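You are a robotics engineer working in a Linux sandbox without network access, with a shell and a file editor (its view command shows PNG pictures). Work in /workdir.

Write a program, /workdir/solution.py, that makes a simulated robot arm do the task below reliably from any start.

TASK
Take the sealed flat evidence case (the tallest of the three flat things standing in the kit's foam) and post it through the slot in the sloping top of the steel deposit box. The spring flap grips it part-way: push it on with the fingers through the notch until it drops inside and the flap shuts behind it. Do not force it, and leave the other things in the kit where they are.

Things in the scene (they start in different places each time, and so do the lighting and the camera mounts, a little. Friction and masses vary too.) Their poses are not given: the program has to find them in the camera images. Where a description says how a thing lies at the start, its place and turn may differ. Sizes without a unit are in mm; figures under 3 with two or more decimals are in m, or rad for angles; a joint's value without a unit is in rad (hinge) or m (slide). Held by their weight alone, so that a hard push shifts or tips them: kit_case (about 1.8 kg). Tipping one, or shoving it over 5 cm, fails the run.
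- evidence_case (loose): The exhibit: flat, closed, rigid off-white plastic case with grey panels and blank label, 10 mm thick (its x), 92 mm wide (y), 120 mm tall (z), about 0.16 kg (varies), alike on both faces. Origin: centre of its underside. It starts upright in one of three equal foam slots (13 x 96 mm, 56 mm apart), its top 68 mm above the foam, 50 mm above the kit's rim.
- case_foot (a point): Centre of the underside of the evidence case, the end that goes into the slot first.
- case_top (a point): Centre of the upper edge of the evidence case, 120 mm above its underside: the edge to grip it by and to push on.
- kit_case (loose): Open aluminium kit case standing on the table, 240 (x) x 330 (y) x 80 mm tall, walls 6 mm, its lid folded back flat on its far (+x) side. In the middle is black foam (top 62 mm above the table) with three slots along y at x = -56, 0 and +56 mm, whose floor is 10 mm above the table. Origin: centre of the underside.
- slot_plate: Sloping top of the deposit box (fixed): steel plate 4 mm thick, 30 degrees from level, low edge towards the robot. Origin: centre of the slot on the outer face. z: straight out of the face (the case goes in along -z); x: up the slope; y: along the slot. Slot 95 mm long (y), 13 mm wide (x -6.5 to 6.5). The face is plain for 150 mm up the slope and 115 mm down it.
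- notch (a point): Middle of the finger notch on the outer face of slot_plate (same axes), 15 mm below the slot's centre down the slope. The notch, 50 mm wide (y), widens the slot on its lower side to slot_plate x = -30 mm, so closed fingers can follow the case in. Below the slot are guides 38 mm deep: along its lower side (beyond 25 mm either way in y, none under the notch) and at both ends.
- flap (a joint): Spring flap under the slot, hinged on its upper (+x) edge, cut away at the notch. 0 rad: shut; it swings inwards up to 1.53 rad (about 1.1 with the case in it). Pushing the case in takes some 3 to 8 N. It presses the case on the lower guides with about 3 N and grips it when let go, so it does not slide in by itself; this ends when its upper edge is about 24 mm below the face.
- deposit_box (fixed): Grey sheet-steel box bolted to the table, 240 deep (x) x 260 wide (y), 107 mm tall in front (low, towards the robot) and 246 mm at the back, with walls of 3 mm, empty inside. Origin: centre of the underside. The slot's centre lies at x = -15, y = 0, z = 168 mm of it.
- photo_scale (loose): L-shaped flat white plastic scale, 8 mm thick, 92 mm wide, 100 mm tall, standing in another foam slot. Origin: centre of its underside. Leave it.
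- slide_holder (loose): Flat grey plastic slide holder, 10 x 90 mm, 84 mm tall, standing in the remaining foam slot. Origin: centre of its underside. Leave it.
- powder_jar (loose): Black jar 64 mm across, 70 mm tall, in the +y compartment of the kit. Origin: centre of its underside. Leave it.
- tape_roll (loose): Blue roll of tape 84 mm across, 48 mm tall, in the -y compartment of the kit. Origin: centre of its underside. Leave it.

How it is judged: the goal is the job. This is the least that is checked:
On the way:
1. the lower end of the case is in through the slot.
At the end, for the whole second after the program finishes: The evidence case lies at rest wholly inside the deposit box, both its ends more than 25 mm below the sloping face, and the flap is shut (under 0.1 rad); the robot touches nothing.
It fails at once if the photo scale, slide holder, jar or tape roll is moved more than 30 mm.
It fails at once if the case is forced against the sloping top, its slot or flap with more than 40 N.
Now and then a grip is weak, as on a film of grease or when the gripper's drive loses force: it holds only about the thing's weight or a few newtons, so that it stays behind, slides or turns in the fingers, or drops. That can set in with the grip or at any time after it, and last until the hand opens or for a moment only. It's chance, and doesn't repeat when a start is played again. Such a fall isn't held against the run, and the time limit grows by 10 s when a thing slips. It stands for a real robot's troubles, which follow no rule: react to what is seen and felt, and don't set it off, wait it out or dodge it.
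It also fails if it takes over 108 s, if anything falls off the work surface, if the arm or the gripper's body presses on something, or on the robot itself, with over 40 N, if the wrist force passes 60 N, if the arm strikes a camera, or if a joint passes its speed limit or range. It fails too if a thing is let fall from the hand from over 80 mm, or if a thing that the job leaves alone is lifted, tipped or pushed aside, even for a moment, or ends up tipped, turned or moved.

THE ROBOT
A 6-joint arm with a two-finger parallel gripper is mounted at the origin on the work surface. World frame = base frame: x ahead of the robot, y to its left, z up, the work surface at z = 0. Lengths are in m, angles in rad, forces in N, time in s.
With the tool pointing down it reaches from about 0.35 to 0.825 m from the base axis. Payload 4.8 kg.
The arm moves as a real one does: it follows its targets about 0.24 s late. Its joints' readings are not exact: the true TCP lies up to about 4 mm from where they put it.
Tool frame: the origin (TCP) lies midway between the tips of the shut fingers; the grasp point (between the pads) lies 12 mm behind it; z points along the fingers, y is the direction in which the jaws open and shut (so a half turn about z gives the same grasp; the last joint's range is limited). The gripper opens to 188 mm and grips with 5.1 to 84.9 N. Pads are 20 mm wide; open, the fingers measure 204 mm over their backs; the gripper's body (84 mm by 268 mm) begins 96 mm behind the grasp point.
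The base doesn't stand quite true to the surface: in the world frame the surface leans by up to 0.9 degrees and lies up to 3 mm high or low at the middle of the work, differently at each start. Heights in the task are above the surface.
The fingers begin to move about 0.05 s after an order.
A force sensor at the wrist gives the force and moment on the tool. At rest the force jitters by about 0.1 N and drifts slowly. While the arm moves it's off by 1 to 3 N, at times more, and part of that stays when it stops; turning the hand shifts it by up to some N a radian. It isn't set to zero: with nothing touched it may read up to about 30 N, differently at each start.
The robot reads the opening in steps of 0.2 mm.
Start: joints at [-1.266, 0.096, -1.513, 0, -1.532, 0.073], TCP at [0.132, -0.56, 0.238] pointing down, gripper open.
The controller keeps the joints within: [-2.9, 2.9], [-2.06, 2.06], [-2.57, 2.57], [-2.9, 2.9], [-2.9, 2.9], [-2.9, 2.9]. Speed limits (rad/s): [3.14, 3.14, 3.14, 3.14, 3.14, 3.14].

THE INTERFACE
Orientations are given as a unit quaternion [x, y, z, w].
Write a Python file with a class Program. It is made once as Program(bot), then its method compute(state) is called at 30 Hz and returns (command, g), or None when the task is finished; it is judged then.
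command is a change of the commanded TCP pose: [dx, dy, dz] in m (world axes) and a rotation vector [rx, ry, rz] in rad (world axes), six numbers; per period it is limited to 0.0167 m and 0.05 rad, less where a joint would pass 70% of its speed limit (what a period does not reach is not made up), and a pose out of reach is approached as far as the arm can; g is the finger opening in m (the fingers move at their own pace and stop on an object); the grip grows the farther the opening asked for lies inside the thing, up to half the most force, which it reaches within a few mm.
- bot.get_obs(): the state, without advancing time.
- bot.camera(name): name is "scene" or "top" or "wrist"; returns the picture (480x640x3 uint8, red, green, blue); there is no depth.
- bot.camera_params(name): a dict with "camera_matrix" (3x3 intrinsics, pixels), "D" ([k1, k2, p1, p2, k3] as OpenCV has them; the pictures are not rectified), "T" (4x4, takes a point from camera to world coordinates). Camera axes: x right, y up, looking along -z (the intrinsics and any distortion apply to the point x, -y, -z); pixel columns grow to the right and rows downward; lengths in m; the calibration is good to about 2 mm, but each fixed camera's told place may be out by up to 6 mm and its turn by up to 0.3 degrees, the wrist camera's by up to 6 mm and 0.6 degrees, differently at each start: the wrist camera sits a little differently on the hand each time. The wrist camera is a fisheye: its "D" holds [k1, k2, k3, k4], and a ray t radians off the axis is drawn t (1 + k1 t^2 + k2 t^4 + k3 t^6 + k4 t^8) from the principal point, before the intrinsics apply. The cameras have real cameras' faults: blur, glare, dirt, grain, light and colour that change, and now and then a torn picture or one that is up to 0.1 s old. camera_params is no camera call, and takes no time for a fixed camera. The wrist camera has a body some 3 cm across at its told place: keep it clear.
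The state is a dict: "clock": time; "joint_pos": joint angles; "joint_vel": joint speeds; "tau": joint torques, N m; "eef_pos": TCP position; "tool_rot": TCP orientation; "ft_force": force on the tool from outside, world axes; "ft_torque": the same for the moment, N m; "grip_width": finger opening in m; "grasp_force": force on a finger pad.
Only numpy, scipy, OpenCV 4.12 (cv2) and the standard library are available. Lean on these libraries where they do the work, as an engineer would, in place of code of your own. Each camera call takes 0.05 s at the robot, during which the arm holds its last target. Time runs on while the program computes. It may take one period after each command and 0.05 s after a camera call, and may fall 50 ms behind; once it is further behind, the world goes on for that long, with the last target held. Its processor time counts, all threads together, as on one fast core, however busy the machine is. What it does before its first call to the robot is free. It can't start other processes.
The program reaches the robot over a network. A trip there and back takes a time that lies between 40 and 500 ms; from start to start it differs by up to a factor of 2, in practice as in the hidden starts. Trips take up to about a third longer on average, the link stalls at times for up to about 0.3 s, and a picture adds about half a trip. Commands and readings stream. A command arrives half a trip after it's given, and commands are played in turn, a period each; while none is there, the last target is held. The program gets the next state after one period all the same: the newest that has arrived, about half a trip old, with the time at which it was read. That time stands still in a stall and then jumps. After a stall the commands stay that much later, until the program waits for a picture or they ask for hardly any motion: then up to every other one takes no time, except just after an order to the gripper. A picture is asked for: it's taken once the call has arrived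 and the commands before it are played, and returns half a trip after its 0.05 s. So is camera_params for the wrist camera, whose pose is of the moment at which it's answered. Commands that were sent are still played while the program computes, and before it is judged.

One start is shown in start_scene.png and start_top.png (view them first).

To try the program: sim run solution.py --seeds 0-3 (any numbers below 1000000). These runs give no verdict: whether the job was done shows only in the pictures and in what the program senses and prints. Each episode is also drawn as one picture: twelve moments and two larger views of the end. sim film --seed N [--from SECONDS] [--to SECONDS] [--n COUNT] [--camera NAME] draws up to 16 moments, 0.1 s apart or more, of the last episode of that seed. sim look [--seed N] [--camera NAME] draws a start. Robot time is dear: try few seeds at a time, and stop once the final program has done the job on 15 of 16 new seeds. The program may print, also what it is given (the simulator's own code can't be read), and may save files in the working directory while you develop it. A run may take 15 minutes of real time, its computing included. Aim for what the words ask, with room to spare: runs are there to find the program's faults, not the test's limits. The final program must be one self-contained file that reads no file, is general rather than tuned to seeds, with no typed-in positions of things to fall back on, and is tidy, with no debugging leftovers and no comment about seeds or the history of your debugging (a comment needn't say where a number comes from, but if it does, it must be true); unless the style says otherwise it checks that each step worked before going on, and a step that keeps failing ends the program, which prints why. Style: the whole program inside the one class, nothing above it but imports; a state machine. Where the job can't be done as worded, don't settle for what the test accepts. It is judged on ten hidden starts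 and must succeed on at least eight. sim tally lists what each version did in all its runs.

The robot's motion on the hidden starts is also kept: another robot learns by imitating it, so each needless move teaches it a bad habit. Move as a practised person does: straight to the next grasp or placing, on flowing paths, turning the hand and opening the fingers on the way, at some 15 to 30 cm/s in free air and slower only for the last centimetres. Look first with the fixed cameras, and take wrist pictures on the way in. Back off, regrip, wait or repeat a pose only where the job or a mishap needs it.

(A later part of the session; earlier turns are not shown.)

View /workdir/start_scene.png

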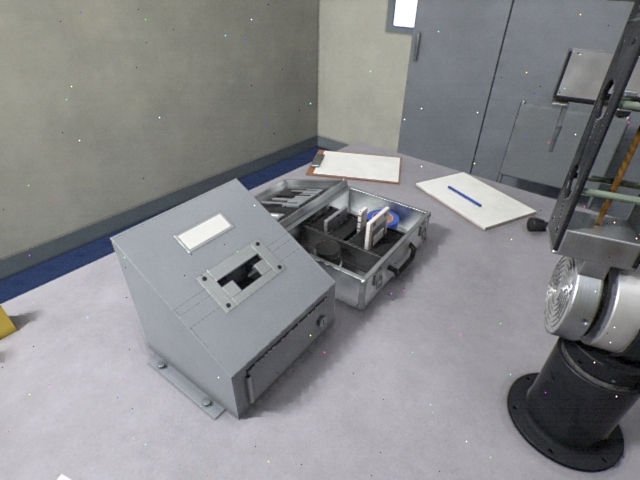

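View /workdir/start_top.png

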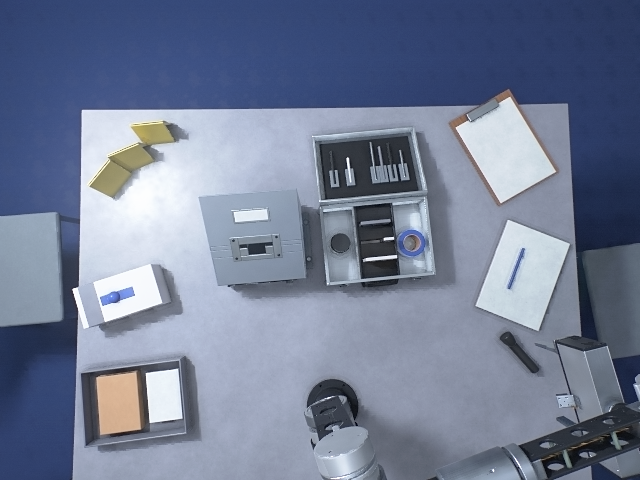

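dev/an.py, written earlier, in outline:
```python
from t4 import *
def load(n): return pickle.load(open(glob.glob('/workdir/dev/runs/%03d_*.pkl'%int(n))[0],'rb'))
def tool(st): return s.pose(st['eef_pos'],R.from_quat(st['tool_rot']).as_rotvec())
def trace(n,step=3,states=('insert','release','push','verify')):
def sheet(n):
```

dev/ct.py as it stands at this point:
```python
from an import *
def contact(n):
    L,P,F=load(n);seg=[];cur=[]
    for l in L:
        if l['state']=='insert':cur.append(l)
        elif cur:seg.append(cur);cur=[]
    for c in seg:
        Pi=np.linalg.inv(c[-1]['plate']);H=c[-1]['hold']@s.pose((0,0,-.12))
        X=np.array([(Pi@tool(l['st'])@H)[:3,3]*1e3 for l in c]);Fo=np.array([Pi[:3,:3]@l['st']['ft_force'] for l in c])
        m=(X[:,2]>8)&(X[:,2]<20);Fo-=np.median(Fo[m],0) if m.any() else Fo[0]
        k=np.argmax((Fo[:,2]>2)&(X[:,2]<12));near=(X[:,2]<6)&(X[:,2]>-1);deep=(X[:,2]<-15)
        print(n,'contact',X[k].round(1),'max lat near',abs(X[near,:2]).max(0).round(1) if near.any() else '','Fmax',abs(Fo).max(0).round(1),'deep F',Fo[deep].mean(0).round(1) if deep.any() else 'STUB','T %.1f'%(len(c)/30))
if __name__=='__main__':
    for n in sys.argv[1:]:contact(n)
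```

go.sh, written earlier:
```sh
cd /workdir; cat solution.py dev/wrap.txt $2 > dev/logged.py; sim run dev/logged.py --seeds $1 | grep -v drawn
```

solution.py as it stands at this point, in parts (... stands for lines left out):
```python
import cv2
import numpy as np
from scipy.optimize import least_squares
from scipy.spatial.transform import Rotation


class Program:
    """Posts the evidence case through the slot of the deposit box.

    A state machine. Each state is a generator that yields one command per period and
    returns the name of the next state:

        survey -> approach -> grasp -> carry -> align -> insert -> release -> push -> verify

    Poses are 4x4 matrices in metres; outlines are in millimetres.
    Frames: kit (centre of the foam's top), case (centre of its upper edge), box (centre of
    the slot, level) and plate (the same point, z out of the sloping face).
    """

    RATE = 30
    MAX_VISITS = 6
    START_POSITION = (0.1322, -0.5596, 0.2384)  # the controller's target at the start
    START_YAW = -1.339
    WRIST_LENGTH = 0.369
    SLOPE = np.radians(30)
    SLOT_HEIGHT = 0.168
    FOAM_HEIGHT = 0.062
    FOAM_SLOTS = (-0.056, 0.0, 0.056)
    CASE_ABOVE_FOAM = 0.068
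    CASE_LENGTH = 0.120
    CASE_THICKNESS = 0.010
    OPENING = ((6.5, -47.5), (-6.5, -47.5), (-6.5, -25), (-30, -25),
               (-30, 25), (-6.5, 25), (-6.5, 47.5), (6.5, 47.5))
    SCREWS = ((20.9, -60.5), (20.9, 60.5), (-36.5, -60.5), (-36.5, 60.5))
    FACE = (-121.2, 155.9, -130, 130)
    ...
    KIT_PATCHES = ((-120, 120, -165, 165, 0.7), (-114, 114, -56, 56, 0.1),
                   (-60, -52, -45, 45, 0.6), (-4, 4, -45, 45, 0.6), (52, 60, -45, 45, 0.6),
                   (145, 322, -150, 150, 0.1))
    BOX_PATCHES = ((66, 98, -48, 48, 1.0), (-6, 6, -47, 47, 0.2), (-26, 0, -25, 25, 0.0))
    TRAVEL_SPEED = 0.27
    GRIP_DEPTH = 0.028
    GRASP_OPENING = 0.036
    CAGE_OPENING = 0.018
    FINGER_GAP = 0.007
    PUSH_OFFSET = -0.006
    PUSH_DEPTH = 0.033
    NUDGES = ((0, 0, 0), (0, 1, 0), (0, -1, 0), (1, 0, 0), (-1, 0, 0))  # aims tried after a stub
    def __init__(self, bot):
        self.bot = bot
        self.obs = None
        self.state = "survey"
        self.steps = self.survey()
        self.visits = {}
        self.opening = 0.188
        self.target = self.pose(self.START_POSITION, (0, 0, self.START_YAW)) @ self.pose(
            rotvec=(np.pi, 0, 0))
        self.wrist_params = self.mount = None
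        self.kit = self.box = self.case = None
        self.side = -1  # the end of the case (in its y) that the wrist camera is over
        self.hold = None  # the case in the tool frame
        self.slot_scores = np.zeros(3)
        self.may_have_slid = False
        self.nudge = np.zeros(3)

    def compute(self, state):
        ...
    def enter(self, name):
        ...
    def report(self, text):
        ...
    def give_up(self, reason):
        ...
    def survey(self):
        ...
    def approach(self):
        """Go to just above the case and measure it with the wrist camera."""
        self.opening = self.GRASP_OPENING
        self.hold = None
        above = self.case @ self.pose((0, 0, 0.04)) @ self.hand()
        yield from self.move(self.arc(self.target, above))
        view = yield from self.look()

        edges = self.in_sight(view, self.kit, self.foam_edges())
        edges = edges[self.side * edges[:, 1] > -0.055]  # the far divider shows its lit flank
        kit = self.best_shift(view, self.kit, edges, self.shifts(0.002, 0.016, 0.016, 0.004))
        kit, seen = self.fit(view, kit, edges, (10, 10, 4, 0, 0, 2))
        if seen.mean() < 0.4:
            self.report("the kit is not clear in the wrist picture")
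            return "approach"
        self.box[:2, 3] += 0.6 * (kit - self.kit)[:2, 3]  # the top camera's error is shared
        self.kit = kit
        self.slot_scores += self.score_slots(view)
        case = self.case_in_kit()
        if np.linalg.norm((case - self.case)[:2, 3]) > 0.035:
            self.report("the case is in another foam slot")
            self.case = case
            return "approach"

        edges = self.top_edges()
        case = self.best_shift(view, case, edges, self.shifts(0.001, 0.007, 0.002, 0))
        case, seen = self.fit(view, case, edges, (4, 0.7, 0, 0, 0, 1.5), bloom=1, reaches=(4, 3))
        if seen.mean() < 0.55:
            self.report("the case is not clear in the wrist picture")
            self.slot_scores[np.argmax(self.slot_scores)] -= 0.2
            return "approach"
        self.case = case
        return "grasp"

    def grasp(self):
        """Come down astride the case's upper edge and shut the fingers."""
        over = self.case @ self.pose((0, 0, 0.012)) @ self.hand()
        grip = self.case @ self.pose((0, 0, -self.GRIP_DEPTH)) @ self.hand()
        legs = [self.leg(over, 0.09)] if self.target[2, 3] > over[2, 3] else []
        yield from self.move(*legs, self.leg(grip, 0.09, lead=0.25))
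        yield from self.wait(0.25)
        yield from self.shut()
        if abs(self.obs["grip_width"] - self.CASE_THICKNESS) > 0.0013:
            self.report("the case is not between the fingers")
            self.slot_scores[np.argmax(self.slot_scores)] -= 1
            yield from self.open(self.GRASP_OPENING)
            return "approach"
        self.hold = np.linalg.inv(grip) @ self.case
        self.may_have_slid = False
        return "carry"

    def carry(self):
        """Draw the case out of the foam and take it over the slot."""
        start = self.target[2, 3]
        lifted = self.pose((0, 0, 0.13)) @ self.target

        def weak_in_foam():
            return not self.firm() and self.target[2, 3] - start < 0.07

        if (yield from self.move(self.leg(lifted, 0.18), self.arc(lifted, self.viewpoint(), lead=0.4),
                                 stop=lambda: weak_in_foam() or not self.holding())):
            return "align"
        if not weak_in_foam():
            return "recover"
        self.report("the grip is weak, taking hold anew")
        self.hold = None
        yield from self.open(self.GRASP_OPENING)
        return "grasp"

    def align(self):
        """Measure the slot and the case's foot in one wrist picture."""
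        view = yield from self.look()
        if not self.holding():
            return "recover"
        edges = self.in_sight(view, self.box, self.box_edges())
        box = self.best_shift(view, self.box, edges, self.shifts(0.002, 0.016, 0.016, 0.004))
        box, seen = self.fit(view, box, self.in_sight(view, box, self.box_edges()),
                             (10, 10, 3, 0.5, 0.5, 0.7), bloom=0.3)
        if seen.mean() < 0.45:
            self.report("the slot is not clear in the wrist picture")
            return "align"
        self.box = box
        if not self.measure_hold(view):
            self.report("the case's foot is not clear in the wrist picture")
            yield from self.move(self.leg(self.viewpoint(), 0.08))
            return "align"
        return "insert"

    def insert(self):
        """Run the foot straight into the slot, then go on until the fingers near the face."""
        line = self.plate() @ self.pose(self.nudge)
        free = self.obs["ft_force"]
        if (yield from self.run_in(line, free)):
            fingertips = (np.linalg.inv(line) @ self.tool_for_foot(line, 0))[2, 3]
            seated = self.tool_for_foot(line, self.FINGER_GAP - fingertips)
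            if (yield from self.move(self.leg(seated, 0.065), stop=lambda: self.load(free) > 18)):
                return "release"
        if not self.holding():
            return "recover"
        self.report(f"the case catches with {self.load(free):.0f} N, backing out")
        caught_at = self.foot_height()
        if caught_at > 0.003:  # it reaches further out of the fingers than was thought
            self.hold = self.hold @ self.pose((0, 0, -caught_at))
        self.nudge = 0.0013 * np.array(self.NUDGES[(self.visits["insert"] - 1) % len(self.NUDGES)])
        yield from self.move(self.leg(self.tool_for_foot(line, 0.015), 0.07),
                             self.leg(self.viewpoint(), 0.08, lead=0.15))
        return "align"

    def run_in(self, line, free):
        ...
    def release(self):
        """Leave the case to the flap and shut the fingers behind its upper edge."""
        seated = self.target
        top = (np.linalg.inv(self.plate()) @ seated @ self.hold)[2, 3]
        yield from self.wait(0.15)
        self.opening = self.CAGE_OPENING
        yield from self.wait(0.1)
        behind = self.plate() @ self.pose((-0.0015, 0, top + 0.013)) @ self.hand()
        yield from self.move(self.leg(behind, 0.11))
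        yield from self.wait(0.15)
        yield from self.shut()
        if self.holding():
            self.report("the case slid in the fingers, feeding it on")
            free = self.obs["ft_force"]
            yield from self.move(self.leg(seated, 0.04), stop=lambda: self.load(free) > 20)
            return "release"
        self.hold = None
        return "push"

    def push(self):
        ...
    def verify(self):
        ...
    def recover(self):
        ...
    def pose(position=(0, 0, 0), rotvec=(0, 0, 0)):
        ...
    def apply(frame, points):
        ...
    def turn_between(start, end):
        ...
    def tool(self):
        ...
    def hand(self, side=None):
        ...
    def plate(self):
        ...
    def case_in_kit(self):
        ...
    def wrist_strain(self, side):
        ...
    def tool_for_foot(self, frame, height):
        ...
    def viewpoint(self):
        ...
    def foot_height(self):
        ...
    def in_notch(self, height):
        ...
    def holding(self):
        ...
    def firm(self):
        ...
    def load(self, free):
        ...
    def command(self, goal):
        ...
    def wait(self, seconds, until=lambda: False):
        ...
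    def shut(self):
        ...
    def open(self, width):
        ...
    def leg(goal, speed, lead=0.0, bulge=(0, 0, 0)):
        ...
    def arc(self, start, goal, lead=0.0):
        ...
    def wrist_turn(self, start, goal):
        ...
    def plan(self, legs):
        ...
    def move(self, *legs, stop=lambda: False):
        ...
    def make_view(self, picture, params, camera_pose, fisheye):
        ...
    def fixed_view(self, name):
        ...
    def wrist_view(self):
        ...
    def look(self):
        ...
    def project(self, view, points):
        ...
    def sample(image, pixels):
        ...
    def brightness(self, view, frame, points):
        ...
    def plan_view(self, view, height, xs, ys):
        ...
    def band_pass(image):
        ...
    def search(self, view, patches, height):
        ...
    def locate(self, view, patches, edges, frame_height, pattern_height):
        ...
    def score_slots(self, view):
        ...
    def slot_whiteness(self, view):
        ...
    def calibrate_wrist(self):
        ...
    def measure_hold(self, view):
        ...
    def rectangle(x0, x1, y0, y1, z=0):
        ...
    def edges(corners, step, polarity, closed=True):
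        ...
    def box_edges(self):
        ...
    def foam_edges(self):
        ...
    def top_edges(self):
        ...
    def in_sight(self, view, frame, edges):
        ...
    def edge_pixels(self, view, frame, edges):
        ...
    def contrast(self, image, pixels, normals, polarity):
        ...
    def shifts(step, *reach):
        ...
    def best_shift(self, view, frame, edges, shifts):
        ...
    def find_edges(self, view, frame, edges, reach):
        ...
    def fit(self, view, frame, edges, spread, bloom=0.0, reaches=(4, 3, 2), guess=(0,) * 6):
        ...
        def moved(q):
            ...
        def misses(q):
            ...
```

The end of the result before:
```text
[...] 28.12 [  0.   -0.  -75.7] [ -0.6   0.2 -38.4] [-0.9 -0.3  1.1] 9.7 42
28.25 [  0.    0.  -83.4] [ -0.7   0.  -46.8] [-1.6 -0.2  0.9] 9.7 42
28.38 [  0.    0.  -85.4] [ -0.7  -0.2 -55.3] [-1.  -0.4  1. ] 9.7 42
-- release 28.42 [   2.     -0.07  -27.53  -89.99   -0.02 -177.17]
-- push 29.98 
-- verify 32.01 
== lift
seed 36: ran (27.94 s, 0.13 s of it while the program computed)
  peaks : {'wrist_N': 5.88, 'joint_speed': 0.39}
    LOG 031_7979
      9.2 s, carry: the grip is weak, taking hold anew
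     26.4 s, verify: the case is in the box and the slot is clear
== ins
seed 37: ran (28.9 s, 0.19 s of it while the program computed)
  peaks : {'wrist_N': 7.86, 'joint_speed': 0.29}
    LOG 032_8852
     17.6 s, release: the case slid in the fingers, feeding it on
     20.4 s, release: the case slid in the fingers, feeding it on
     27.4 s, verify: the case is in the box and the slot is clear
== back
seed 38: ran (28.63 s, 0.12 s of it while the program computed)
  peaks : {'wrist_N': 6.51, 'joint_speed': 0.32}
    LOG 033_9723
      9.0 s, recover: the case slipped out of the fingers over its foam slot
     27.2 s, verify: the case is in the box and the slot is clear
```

```bash
cd /workdir/dev; python3 - <<'E'
from an import *
for n in range(34):
    L,P,F=load(n)
    if n in (25,26,32,17,18,19,21,22,23,24):continue
    for i,l in enumerate(L):
        if l['state'] in('carry','align','insert') and l['st']['grasp_force']<38 and L[i-1]['st']['grasp_force']>=38:
            print(n,l['state'],'%.2f'%l['st']['clock'],l['st']['eef_pos'][2].round(3),[round(k['st']['grasp_force']) for k in L[i-3:i+10]],[round(k['st']['grip_width']*1e3,1) for k in L[i-3:i+6]])
E
sim tally | tail -12; ls -t ../pics | head -3; cd ..; sim film --seed 37 --from 13 --to 27 --n 12 --camera scene
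```

```text
16 carry 7.12 0.107 [42, 42, 42, 13, 6, 4, 4, 4, 4, 4, 4, 4, 4] [9.7, 9.7, 9.7, 9.9, 9.9, 9.9, 9.9, 9.9, 10.1]
27 carry 8.22 0.123 [43, 42, 42, 1, 0, 0, 0, 0, 0, 0, 0, 0, 0] [9.9, 9.7, 9.7, 10.3, 11.0, 11.2, 11.4, 11.4, 11.4]
29 carry 8.45 0.098 [42, 42, 42, 24, 14, 12, 12, 12, 12, 12, 12, 12, 12] [9.7, 9.7, 9.7, 9.9, 9.9, 9.9, 9.9, 9.9, 9.9]
29 carry 12.04 0.244 [42, 42, 42, 32, 14, 43, 42, 42, 42, 42, 42, 42, 42] [9.7, 9.7, 9.7, 9.9, 9.9, 9.7, 9.7, 9.7, 9.7]
31 carry 9.16 0.104 [42, 42, 42, 3, 0, 0, 0, 0, 0, 0, 0, 0, 0] [9.7, 9.7, 9.7, 10.1, 10.1, 10.1, 10.1, 10.1, 10.1]
33 carry 8.59 0.116 [42, 42, 42, 6, 0, 0, 0, 0, 0, 0, 0, 0, 0] [9.7, 9.7, 9.7, 9.9, 10.8, 11.0, 11.4, 11.4, 11.4]
version 16, dev/logged.py: 1 runs, on seeds 26; peak wrist force 7 N, highest fall 21 mm, largest shift of a thing to be left alone 0 mm
version 17, dev/logged.py: 1 runs, on seeds 27; peak wrist force 6 N, highest fall 57 mm, largest shift of a thing to be left alone 2 mm
version 18, dev/logged.py: 1 runs, on seeds 30; peak wrist force 6 N, highest fall 21 mm, largest shift of a thing to be left alone 0 mm
version 19, dev/logged.py: 1 runs, on seeds 31; peak wrist force 9 N, highest fall 22 mm, largest shift of a thing to be left alone 2 mm
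version 20, dev/logged.py: 1 runs, on seeds 32; peak wrist force 8 N, highest fall 4 mm, largest shift of a thing to be left alone 1 mm
version 21, dev/logged.py: 1 runs, on seeds 33; peak wrist force 6 N, highest fall 17 mm, largest shift of a thing to be left alone 0 mm
version 22, dev/logged.py: 1 runs, on seeds 34; peak wrist force 18 N, highest fall 23 mm, largest shift of a thing to be left alone 0 mm
version 23, dev/logged.py: 1 runs, on seeds 35; peak wrist force 4 N, highest fall 21 mm, largest shift of a thing to be left alone 0 mm
version 24, dev/logged.py: 1 runs, on seeds 36; peak wrist force 6 N, highest fall 22 mm, largest shift of a thing to be left alone 0 mm
version 25, dev/logged.py: 1 runs, on seeds 37; peak wrist force 8 N, highest fall 26 mm, largest shift of a thing to be left alone 1 mm
version 26, dev/logged.py: 1 runs, on seeds 38; peak wrist force 6 N, highest fall 25 mm, largest shift of a thing to be left alone 1 mm
The program as it stands hasn't run.
film_51_38.png
film_50_37.png
film_49_36.png
picture: /workdir/pics/part_0_37.png
```

```bash
cd /workdir/dev; cat > lift.py <<'E'
from an import *
for n in sys.argv[1:]:
    L,P,F=load(n);I=[i for i,l in enumerate(L) if l['state']=='carry']
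    if not I:continue
    i=I[0];C=P[-1]['snap']['case'] if len(P)>3 else None
    if C is None: continue
    f0=np.mean([l['st']['ft_force'] for l in L[i-8:i-4]],0)
    W=[l for l in L[i-2:i+60] if l['st']['eef_pos'][2]<L[i]['st']['eef_pos'][2]+.055]
    f=np.array([(l['st']['ft_force']-f0)@C[:3,:3] for l in W]);x=np.array([(l['st']['eef_pos']-C[:3,3])@C[:3,:3]*1e3 for l in W])
    k=abs(f[:,0]).argmax();print(n,'Fx at grip %.1f'%f[4:8,0].mean(),'peak',f[k].round(1),'at',x[k].round(1),'x range',x[:,0].min().round(1),x[:,0].max().round(1),'y',x[:,1].min().round(1),x[:,1].max().round(1))
E
python3 lift.py $(seq 0 33)
```

View /workdir/pics/part_0_37.png

```text
0 Fx at grip 0.0 peak [ 1.  -0.2 -4.4] at [ -0.7   0.2 -26.2] x range -2.1 0.3 y -0.1 0.7
1 Fx at grip 0.1 peak [ 2.4 -0.5 -6.2] at [ -1.3  -1.9 -24.5] x range -1.3 0.1 y -2.2 0.0
2 Fx at grip 0.3 peak [ 4.6 -0.2 -5.2] at [ -1.    1.3 -26.2] x range -1.6 0.2 y -0.4 1.7
3 Fx at grip 0.1 peak [ 4.4 -0.1 -4.8] at [ -1.5  -0.2 -27.3] x range -2.0 0.1 y -0.3 -0.2
4 Fx at grip 0.1 peak [ 3.4  0.1 -5.7] at [ -1.5  -1.6 -24.5] x range -1.5 0.2 y -2.3 -0.0
5 Fx at grip 0.2 peak [ 1.7  1.  -3.7] at [ -0.4  -0.1 -27.3] x range -2.2 0.3 y -1.1 0.1
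6 Fx at grip -0.2 peak [ 1.3  1.2 -3. ] at [ -0.5  -0.3 -27.3] x range -1.6 0.2 y -1.3 0.2
7 Fx at grip 0.0 peak [ 4.8  0.4 -6.6] at [ -1.6   1.6 -23.2] x range -1.7 0.3 y -0.2 1.6
8 Fx at grip -0.4 peak [ 2.2  1.8 -6.4] at [ -1.5  -1.8 -25.9] x range -1.5 -0.0 y -2.0 0.0
9 Fx at grip -0.0 peak [ 2.   0.1 -5.8] at [ -2.5   1.1 -26.2] x range -2.5 -0.0 y -0.1 1.2
10 Fx at grip 0.3 peak [ 2.5  0.6 -3.8] at [ -0.4  -0.1 -27.2] x range -2.1 0.4 y -1.1 0.2
11 Fx at grip 0.3 peak [ 4.7 -0.3 -5.2] at [ -1.    1.3 -26.3] x range -1.7 0.2 y -0.4 1.8
12 Fx at grip -0.2 peak [ 2.5  1.1 -5.7] at [ -1.5  -1.8 -25.9] x range -1.5 -0.0 y -1.9 0.0
13 Fx at grip -0.3 peak [ 1.7 -0.1 -5.1] at [ -1.8  -1.1 -26.1] x range -1.8 0.0 y -1.4 0.1
14 Fx at grip -0.3 peak [ 1.8  3.  -6.7] at [ -0.5  -2.3 -26.5] x range -0.5 0.7 y -2.4 -0.2
15 Fx at grip 0.1 peak [ 3.5 -0.9 -6.2] at [ -1.9   0.3 -27.3] x range -1.9 -0.0 y -0.1 0.5
16 Fx at grip 0.8 peak [ 2.3  1.  -1.2] at [  0.3  -0.1 -27.4] x range -3.2 0.4 y -0.2 0.9
17 Fx at grip 0.3 peak [ 3.5 -0.1 -2.4] at [ -1.3   1.5 -17.3] x range -1.4 0.1 y -0.2 1.6
18 Fx at grip -0.6 peak [-2.4 -0.   2.9] at [ -0.3  -0.1 -27.5] x range -1.7 0.3 y -0.6 0.1
19 Fx at grip -0.2 peak [ 3.1 -0.2 -5.4] at [ -1.5   0.9 -26.6] x range -1.5 -0.1 y -0.1 1.4
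21 Fx at grip 0.6 peak [ 4.8 -0.3 -7.1] at [ -1.4   1.7 -22. ] x range -1.8 0.3 y -0.3 1.7
22 Fx at grip -0.3 peak [ 1.7  1.4 -5.7] at [ -0.3  -0.3 -27.1] x range -1.0 0.4 y -1.5 0.4
23 Fx at grip -0.2 peak [ 2.2 -0.1 -5.5] at [ -2.   -0.4 -25.8] x range -2.1 -0.0 y -0.5 0.0
24 Fx at grip -0.3 peak [ 4.4  0.  -3.9] at [ -0.9   0.2 -26.7] x range -1.4 0.1 y -0.1 0.4
25 Fx at grip -0.3 peak [1.3 1.9 0.4] at [ -0.2  -0.3 -27.5] x range -2.0 0.4 y -3.5 0.1
26 Fx at grip 0.1 peak [ 5.3  0.3 -7.7] at [ -1.1  -0.1 -26.3] x range -1.9 0.2 y -0.2 0.3
28 Fx at grip 0.0 peak [ 3.2 -0.1 -8. ] at [ -1.7   0.4 -26.9] x range -1.8 -0.0 y -0.1 0.4
29 Fx at grip -0.2 peak [-0.7  0.5 -0.6] at [  0.1   0.2 -26.9] x range -2.1 1.7 y -2.0 1.8
30 Fx at grip 0.0 peak [ 1.5 -1.5 -0.8] at [ -0.5   0.1 -10.4] x range -2.2 -0.0 y -0.1 1.2
31 Fx at grip -1.0 peak [-1.4  0.3 -3.1] at [ -1.5  -2.1 -20.8] x range -1.5 0.8 y -2.1 1.3
32 Fx at grip 0.1 peak [ 5.1 -0.8 -6.7] at [ -1.    0.4 -25.8] x range -1.5 0.1 y -0.2 0.8
33 Fx at grip -0.1 peak [ 2.4  0.7 -6.2] at [  0.    0.6 -26.2] x range 0.0 1.5 y -0.2 2.6
```

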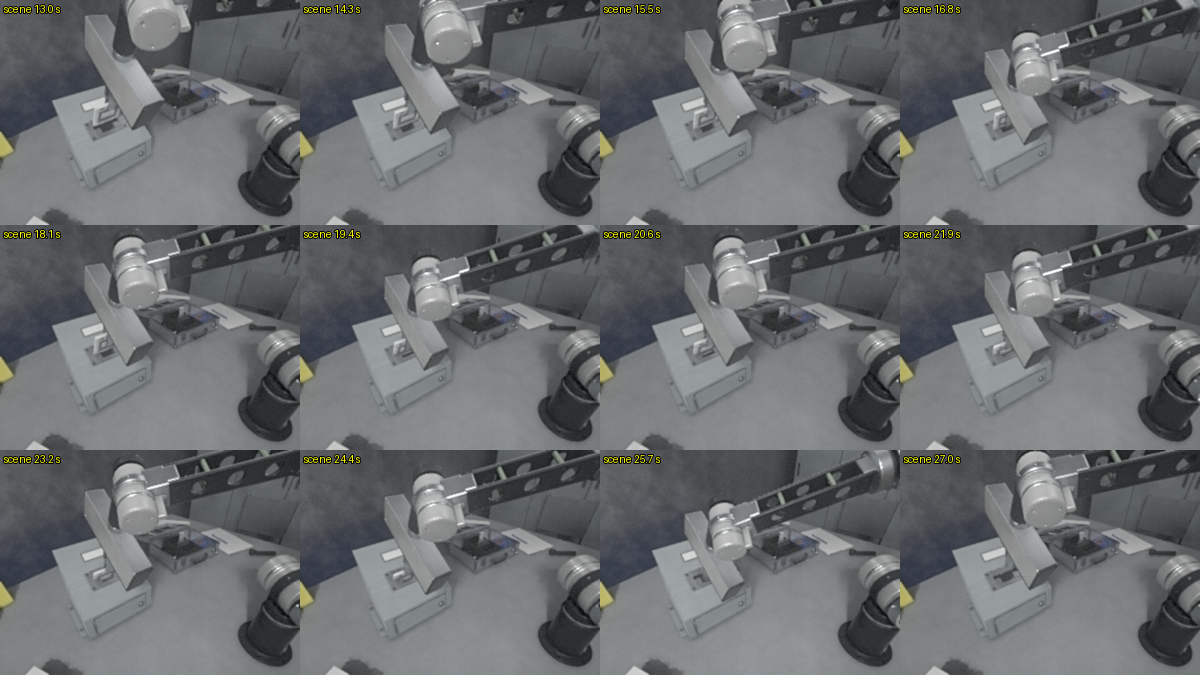

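```bash
cd /workdir; python3 - <<'E'
s=open('solution.py').read()
a='''        if (yield from self.move(self.leg(lifted, 0.18), self.arc(lifted, self.viewpoint(), lead=0.4),
                                 stop=lambda: weak_in_foam() or not self.holding())):
'''
assert a in s
s=s.replace(a,'''        # A gentle start lets the joints reverse without dragging the kit along.
        if (yield from self.move(self.leg(self.pose((0, 0, 0.006)) @ self.target, 0.02),
                                 self.leg(lifted, 0.18, lead=0.2),
                                 self.arc(lifted, self.viewpoint(), lead=0.4),
                                 stop=lambda: weak_in_foam() or not self.holding())):
''')
open('solution.py','w').write(s)
E
cd dev; sh go.sh 31-31; sh go.sh 23-23;  sh go.sh 37-37; python3 lift.py 34 35 36; python3 ct.py 34 35 36; sim tally | tail -2
```

```text
seed 31: ran (23.82 s, 0.25 s of it while the program computed)
  peaks (forces smoothed over 0.04 s; joint_speed as a share of its limit): {'wrist_N': 8.58, 'joint_speed': 0.25}
  printed:
    LOG 034_11264
     22.4 s, verify: the case is in the box and the slot is clear
1 run
seed 23: ran (24.72 s, 0.2 s of it while the program computed)
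  peaks (forces smoothed over 0.04 s; joint_speed as a share of its limit): {'wrist_N': 9.15, 'joint_speed': 0.25}
  printed:
    LOG 035_12045
     23.3 s, verify: the case is in the box and the slot is clear
1 run
seed 37: ran (23.67 s, 0.25 s of it while the program computed)
  peaks (forces smoothed over 0.04 s; joint_speed as a share of its limit): {'wrist_N': 6.6, 'joint_speed': 0.29}
  printed:
    LOG 036_12914
     22.2 s, verify: the case is in the box and the slot is clear
1 run
34 Fx at grip 0.5 peak [ 4.8  0.6 -5.7] at [ -1.   -0.2 -26.8] x range -1.6 0.2 y -0.6 0.3
35 Fx at grip 0.3 peak [ 4.8  0.2 -7.1] at [ -1.4  -1.5 -24.3] x range -1.5 0.5 y -1.6 0.1
36 Fx at grip 0.2 peak [ 5.4 -0.3 -4.8] at [ -1.    0.5 -25.6] x range -1.1 0.1 y -0.1 0.8
34 contact [-0.4  0.1 -4.9] max lat near [0.3 0.2] Fmax [3.3 1.3 4.9] deep F [-2.2  0.1  2. ] T 4.6
35 contact [ 0.1  0.1 -6.6] max lat near [0.2 0.2] Fmax [3.3 2.8 5.4] deep F [-2.8  0.1  1.7] T 4.4
36 contact [ 0.   0.1 -5. ] max lat near [0.1 0.1] Fmax [4.  1.3 5.4] deep F [-3.  -0.2  1.5] T 4.7
version 27, dev/logged.py: 3 runs, on seeds 23,31,37; peak wrist force 9 N, highest fall 24 mm, largest shift of a thing to be left alone 1 mm
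The program as it stands hasn't run.
```

```bash
cd /workdir; python3 - <<'E'
s=open('solution.py').read()
def rep(a,b):
    global s
    assert s.count(a)==1,a
    s=s.replace(a,b)
def between(a,b,new):
    global s
    i=s.index(a);j=s.index(b,i);s=s[:i]+new+s[j:]
between("        # A gentle start","            return \"align\"",'''        legs = self.leg(lifted, 0.18), self.arc(lifted, self.viewpoint(), lead=0.4)
        if (yield from self.move(*legs, stop=lambda: weak_in_foam() or not self.holding())):
''')
rep('''        yield from self.move(*legs, self.leg(grip, 0.09, lead=0.25))
''','''        free = self.obs["ft_force"]
        if not (yield from self.move(*legs, self.leg(grip, 0.09, lead=0.25),
                                     stop=lambda: self.load(free) > 12)):
            self.report("the fingers meet something on the way down")
            return "approach"
''')
rep('''        self.hold = np.linalg.inv(grip) @ self.case
''','''        self.slot_scores[np.argmax(self.slot_scores)] += 10  # no other slot is tried after a slip
        self.hold = np.linalg.inv(grip) @ self.case
''')
rep('''            yield from self.move(self.leg(self.viewpoint(), 0.08))
            return "align"
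        return "insert"
''','''            if self.visits["align"] < 3:
                yield from self.move(self.leg(self.viewpoint(), 0.08))
                return "align"
            self.may_have_slid = True  # go by the grasp, and feel for the slot
        return "insert"
''')
rep('''        seated = self.target
        top = (np.linalg.inv(self.plate()) @ seated @ self.hold)[2, 3]
''','''        top = (np.linalg.inv(self.plate()) @ self.target @ self.hold)[2, 3]
''')
between('''            free = self.obs["ft_force"]
            yield from self.move(self.leg(seated, 0.04)''','''        self.hold = None
        return "push"''','''            # At worst its foot is still at the face.
            self.hold = np.linalg.inv(self.target) @ self.plate() @ self.pose(
                self.nudge + (0, 0, self.CASE_LENGTH))
            return "insert"
''')
rep('''        """Run the foot straight into the slot, then go on until the fingers near the face."""''','''        """Run the foot into the slot and go on until the fingertips near the face."""''')
rep('''        survey -> approach -> grasp -> carry -> align -> insert -> release -> push -> verify

''','''        survey -> approach -> grasp -> carry -> align -> insert -> release -> push -> verify

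    A state whose check fails goes back to an earlier one, or to "recover" if the case has left
    the fingers. A state that is entered too often ends the program.

''')
rep("import cv2\n","import cv2\n")
open('solution.py','w').write(s)
E
awk 'length>104{print FILENAME":"FNR": "length}' solution.py; sed -n 1,345p solution.py
```

```text
solution.py:104: 108
solution.py:105: 107
solution.py:251: 105
solution.py:520: 110
solution.py:562: 106
solution.py:650: 108
import cv2
import numpy as np
from scipy.optimize import least_squares
from scipy.spatial.transform import Rotation


class Program:
    """Posts the evidence case through the slot of the deposit box.

    A state machine. Each state is a generator that yields one command per period and
    returns the name of the next state:

        survey -> approach -> grasp -> carry -> align -> insert -> release -> push -> verify

    A state whose check fails goes back to an earlier one, or to "recover" if the case has left
    the fingers. A state that is entered too often ends the program.

    Poses are 4x4 matrices in metres; outlines are in millimetres.
    Frames: kit (centre of the foam's top), case (centre of its upper edge), box (centre of
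    the slot, level) and plate (the same point, z out of the sloping face).
    """

    RATE = 30
    MAX_VISITS = 6
    START_POSITION = (0.1322, -0.5596, 0.2384)  # the controller's target at the start
    START_YAW = -1.339
    WRIST_LENGTH = 0.369

    SLOPE = np.radians(30)
    SLOT_HEIGHT = 0.168
    FOAM_HEIGHT = 0.062
    FOAM_SLOTS = (-0.056, 0.0, 0.056)
    CASE_ABOVE_FOAM = 0.068
    CASE_LENGTH = 0.120
    CASE_THICKNESS = 0.010

    OPENING = ((6.5, -47.5), (-6.5, -47.5), (-6.5, -25), (-30, -25),
               (-30, 25), (-6.5, 25), (-6.5, 47.5), (6.5, 47.5))
    SCREWS = ((20.9, -60.5), (20.9, 60.5), (-36.5, -60.5), (-36.5, 60.5))
    FACE = (-121.2, 155.9, -130, 130)
    # Looks from above, as (x0, x1, y0, y1, brightness).
    KIT_PATCHES = ((-120, 120, -165, 165, 0.7), (-114, 114, -56, 56, 0.1),
                   (-60, -52, -45, 45, 0.6), (-4, 4, -45, 45, 0.6), (52, 60, -45, 45, 0.6),
                   (145, 322, -150, 150, 0.1))
    BOX_PATCHES = ((66, 98, -48, 48, 1.0), (-6, 6, -47, 47, 0.2), (-26, 0, -25, 25, 0.0))

    TRAVEL_SPEED = 0.27
    GRIP_DEPTH = 0.028
    GRASP_OPENING = 0.036
    CAGE_OPENING = 0.018
    FINGER_GAP = 0.007
    PUSH_OFFSET = -0.006
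    PUSH_DEPTH = 0.033
    NUDGES = ((0, 0, 0), (0, 1, 0), (0, -1, 0), (1, 0, 0), (-1, 0, 0))  # aims tried after a stub

    def __init__(self, bot):
        self.bot = bot
        self.obs = None
        self.state = "survey"
        self.steps = self.survey()
        self.visits = {}
        self.opening = 0.188
        self.target = self.pose(self.START_POSITION, (0, 0, self.START_YAW)) @ self.pose(
            rotvec=(np.pi, 0, 0))
        self.wrist_params = self.mount = None
        self.kit = self.box = self.case = None
        self.side = -1  # the end of the case (in its y) that the wrist camera is over
        self.hold = None  # the case in the tool frame
        self.slot_scores = np.zeros(3)
        self.may_have_slid = False
        self.nudge = np.zeros(3)

    def compute(self, state):
        self.obs = state
        if self.hold is not None and not self.firm():
            self.may_have_slid = True
        while self.state is not None:
            try:
                return next(self.steps), self.opening
            except StopIteration as end:
                self.enter(end.value)
        return None

    def enter(self, name):
        self.visits[name] = self.visits.get(name, 0) + 1
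        if self.visits[name] > self.MAX_VISITS:
            name = self.give_up(f"step '{name}' keeps failing")
        self.state = name
        if name is not None:
            self.steps = getattr(self, name)()

    def report(self, text):
        print(f"{self.obs['clock']:5.1f} s, {self.state}: {text}")

    def give_up(self, reason):
        self.report(f"giving up, {reason}")

    # ------------------------------------------------------------------ states

    def survey(self):
        """Find kit, case and box from above, and the wrist camera's true place on the hand."""
        yield np.zeros(6)
        view = self.fixed_view("top")
        kit_seen, self.kit = self.locate(view, self.KIT_PATCHES, self.foam_edges(), self.FOAM_HEIGHT, 0.055)
        box_seen, self.box = self.locate(view, self.BOX_PATCHES, self.box_edges(), self.SLOT_HEIGHT, 0.185)
        if min(kit_seen, box_seen) < 0.45:
            self.report("kit or box not found")
            return "survey"
        self.slot_scores = self.score_slots(view)
        if not self.calibrate_wrist():
            self.report("finger pads not found")
            return "survey"
        self.case = self.case_in_kit()
        if self.wrist_strain(self.side) > 2.6:
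            self.side = min((-1, 1), key=self.wrist_strain)
        return "approach"

    def approach(self):
        """Go to just above the case and measure it with the wrist camera."""
        self.opening = self.GRASP_OPENING
        self.hold = None
        above = self.case @ self.pose((0, 0, 0.04)) @ self.hand()
        yield from self.move(self.arc(self.target, above))
        view = yield from self.look()

        edges = self.in_sight(view, self.kit, self.foam_edges())
        edges = edges[self.side * edges[:, 1] > -0.055]  # the far divider shows its lit flank
        kit = self.best_shift(view, self.kit, edges, self.shifts(0.002, 0.016, 0.016, 0.004))
        kit, seen = self.fit(view, kit, edges, (10, 10, 4, 0, 0, 2))
        if seen.mean() < 0.4:
            self.report("the kit is not clear in the wrist picture")
            return "approach"
        self.box[:2, 3] += 0.6 * (kit - self.kit)[:2, 3]  # the top camera's error is shared
        self.kit = kit
        self.slot_scores += self.score_slots(view)
        case = self.case_in_kit()
        if np.linalg.norm((case - self.case)[:2, 3]) > 0.035:
            self.report("the case is in another foam slot")
            self.case = case
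            return "approach"

        edges = self.top_edges()
        case = self.best_shift(view, case, edges, self.shifts(0.001, 0.007, 0.002, 0))
        case, seen = self.fit(view, case, edges, (4, 0.7, 0, 0, 0, 1.5), bloom=1, reaches=(4, 3))
        if seen.mean() < 0.55:
            self.report("the case is not clear in the wrist picture")
            self.slot_scores[np.argmax(self.slot_scores)] -= 0.2
            return "approach"
        self.case = case
        return "grasp"

    def grasp(self):
        """Come down astride the case's upper edge and shut the fingers."""
        over = self.case @ self.pose((0, 0, 0.012)) @ self.hand()
        grip = self.case @ self.pose((0, 0, -self.GRIP_DEPTH)) @ self.hand()
        legs = [self.leg(over, 0.09)] if self.target[2, 3] > over[2, 3] else []
        free = self.obs["ft_force"]
        if not (yield from self.move(*legs, self.leg(grip, 0.09, lead=0.25),
                                     stop=lambda: self.load(free) > 12)):
            self.report("the fingers meet something on the way down")
            return "approach"
        yield from self.wait(0.25)
        yield from self.shut()
        if abs(self.obs["grip_width"] - self.CASE_THICKNESS) > 0.0013:
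            self.report("the case is not between the fingers")
            self.slot_scores[np.argmax(self.slot_scores)] -= 1
            yield from self.open(self.GRASP_OPENING)
            return "approach"
        self.slot_scores[np.argmax(self.slot_scores)] += 10  # no other slot is tried after a slip
        self.hold = np.linalg.inv(grip) @ self.case
        self.may_have_slid = False
        return "carry"

    def carry(self):
        """Draw the case out of the foam and take it over the slot."""
        start = self.target[2, 3]
        lifted = self.pose((0, 0, 0.13)) @ self.target

        def weak_in_foam():
            return not self.firm() and self.target[2, 3] - start < 0.07

        legs = self.leg(lifted, 0.18), self.arc(lifted, self.viewpoint(), lead=0.4)
        if (yield from self.move(*legs, stop=lambda: weak_in_foam() or not self.holding())):
            return "align"
        if not weak_in_foam():
            return "recover"
        self.report("the grip is weak, taking hold anew")
        self.hold = None
        yield from self.open(self.GRASP_OPENING)
        return "grasp"

    def align(self):
        """Measure the slot and the case's foot in one wrist picture."""
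        view = yield from self.look()
        if not self.holding():
            return "recover"
        edges = self.in_sight(view, self.box, self.box_edges())
        box = self.best_shift(view, self.box, edges, self.shifts(0.002, 0.016, 0.016, 0.004))
        box, seen = self.fit(view, box, self.in_sight(view, box, self.box_edges()),
                             (10, 10, 3, 0.5, 0.5, 0.7), bloom=0.3)
        if seen.mean() < 0.45:
            self.report("the slot is not clear in the wrist picture")
            return "align"
        self.box = box
        if not self.measure_hold(view):
            self.report("the case's foot is not clear in the wrist picture")
            if self.visits["align"] < 3:
                yield from self.move(self.leg(self.viewpoint(), 0.08))
                return "align"
            self.may_have_slid = True  # go by the grasp, and feel for the slot
        return "insert"

    def insert(self):
        """Run the foot into the slot and go on until the fingertips near the face."""
        line = self.plate() @ self.pose(self.nudge)
        free = self.obs["ft_force"]
        if (yield from self.run_in(line, free)):
            fingertips = (np.linalg.inv(line) @ self.tool_for_foot(line, 0))[2, 3]
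            seated = self.tool_for_foot(line, self.FINGER_GAP - fingertips)
            if (yield from self.move(self.leg(seated, 0.065), stop=lambda: self.load(free) > 18)):
                return "release"
        if not self.holding():
            return "recover"
        self.report(f"the case catches with {self.load(free):.0f} N, backing out")
        caught_at = self.foot_height()
        if caught_at > 0.003:  # it reaches further out of the fingers than was thought
            self.hold = self.hold @ self.pose((0, 0, -caught_at))
        self.nudge = 0.0013 * np.array(self.NUDGES[(self.visits["insert"] - 1) % len(self.NUDGES)])
        yield from self.move(self.leg(self.tool_for_foot(line, 0.015), 0.07),
                             self.leg(self.viewpoint(), 0.08, lead=0.15))
        return "align"

    def run_in(self, line, free):
        """Bring the foot onto the slot's axis and along it. True once it is in the slot.

        A joint that reverses lags for most of a second, so the sideways part ends early.
        The arm yields about 3 N/mm, so bounding the target's lead bounds the force of a stub."""
        height = (np.linalg.inv(line) @ self.target @ self.hold)[2, 3] - self.CASE_LENGTH
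        sideways = self.plan([self.leg(self.tool_for_foot(line, height), 0.09)])
        first_touch = 0.007 + self.may_have_slid * self.GRIP_DEPTH
        travel = speed = 0.0
        for tick in range(10 * self.RATE):
            reached = self.foot_height()
            if reached < -0.006:
                return True
            if self.load(free) > 12 or not self.holding():
                break
            room = height - travel - min(reached, first_touch) + 0.007
            speed += 0.35 * (np.clip(6 * room, 0, 0.028) - speed)
            travel += speed / self.RATE
            yield self.command(self.pose(-travel * line[:3, 2]) @ sideways[min(tick, len(sideways) - 1)])
        return False

    def release(self):
        """Leave the case to the flap and shut the fingers behind its upper edge."""
        top = (np.linalg.inv(self.plate()) @ self.target @ self.hold)[2, 3]
        yield from self.wait(0.15)
        self.opening = self.CAGE_OPENING
        yield from self.wait(0.1)
        behind = self.plate() @ self.pose((-0.0015, 0, top + 0.013)) @ self.hand()
        yield from self.move(self.leg(behind, 0.11))
        yield from self.wait(0.15)
        yield from self.shut()
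        if self.holding():
            self.report("the case slid in the fingers, feeding it on")
            # At worst its foot is still at the face.
            self.hold = np.linalg.inv(self.target) @ self.plate() @ self.pose(
                self.nudge + (0, 0, self.CASE_LENGTH))
            return "insert"
        self.hold = None
        return "push"

    def push(self):
        """Follow the case through the notch with the shut fingers."""
        free = self.obs["ft_force"]
        height = (np.linalg.inv(self.plate()) @ self.target)[2, 3]
        depth = self.PUSH_DEPTH + 0.004 * min(self.visits["push"] - 1, 2)
        arrived = yield from self.move(
            self.leg(self.in_notch(height - 0.005), 0.05),
            self.leg(self.in_notch(-depth), 0.06, lead=0.2),
            stop=lambda: self.load(free) > 20)
        if arrived:
            yield from self.wait(0.35)
        else:
            self.report(f"the push meets {self.load(free):.0f} N")
        return "verify"

    def verify(self):
        """Take the fingers out and see that the slot is empty."""
        yield from self.move(self.leg(self.in_notch(0.07), 0.15))
        view = yield from self.look()
        if self.slot_whiteness(view) > 0.25:
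            self.report("the case still shows in the slot")
            return "push"
        self.report("the case is in the box and the slot is clear")
        return None

    def recover(self):
        """The fingers are empty. The case can be taken again if it is back in its foam slot."""
        if np.linalg.norm((self.tool() - self.case)[:2, 3]) > 0.04:
            return self.give_up("the case slipped out of the fingers and fell")
        self.report("the case slipped out of the fingers over its foam slot")
        yield from self.open(self.GRASP_OPENING)
        return "approach"

    # ------------------------------------------------------------------ poses

    @staticmethod
    def pose(position=(0, 0, 0), rotvec=(0, 0, 0)):
        frame = np.eye(4)
        frame[:3, :3] = cv2.Rodrigues(np.array(rotvec, float))[0]
        frame[:3, 3] = position
        return frame

    @staticmethod
    def apply(frame, points):
        return np.asarray(points, float) @ frame[:3, :3].T + frame[:3, 3]

    @staticmethod
    def turn_between(start, end):
        return Rotation.from_matrix(end[:3, :3] @ start[:3, :3].T).as_rotvec()

    def tool(self):
        return self.pose(self.obs["eef_pos"], Rotation.from_quat(self.obs["tool_rot"]).as_rotvec())

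    def hand(self, side=None):
        """The tool's turn in a case or plate frame: pointing down z, jaws along x."""
        return self.pose(rotvec=(0, 0, (side or self.side) * np.pi / 2)) @ self.pose(
            rotvec=(np.pi, 0, 0))

    def plate(self):
        return self.box @ self.pose(rotvec=(0, -self.SLOPE, 0))

    def case_in_kit(self):
        x = self.FOAM_SLOTS[np.argmax(self.slot_scores)]
        return self.kit @ self.pose((x, 0, self.CASE_ABOVE_FOAM))

    def wrist_strain(self, side):
        """Roughly the largest angle the last joint needs with the camera on that side."""
        angles = []
        for frame in (self.case, self.plate() @ self.pose((0, 0, 0.13))):
            wrist = self.apply(frame, (0, 0, self.WRIST_LENGTH))
            angles.append(np.arctan2(wrist[1], wrist[0]) + 0.1 - side * np.pi / 2
                          - np.arctan2(frame[1, 0], frame[0, 0]))
        return np.abs(angles).max()
```

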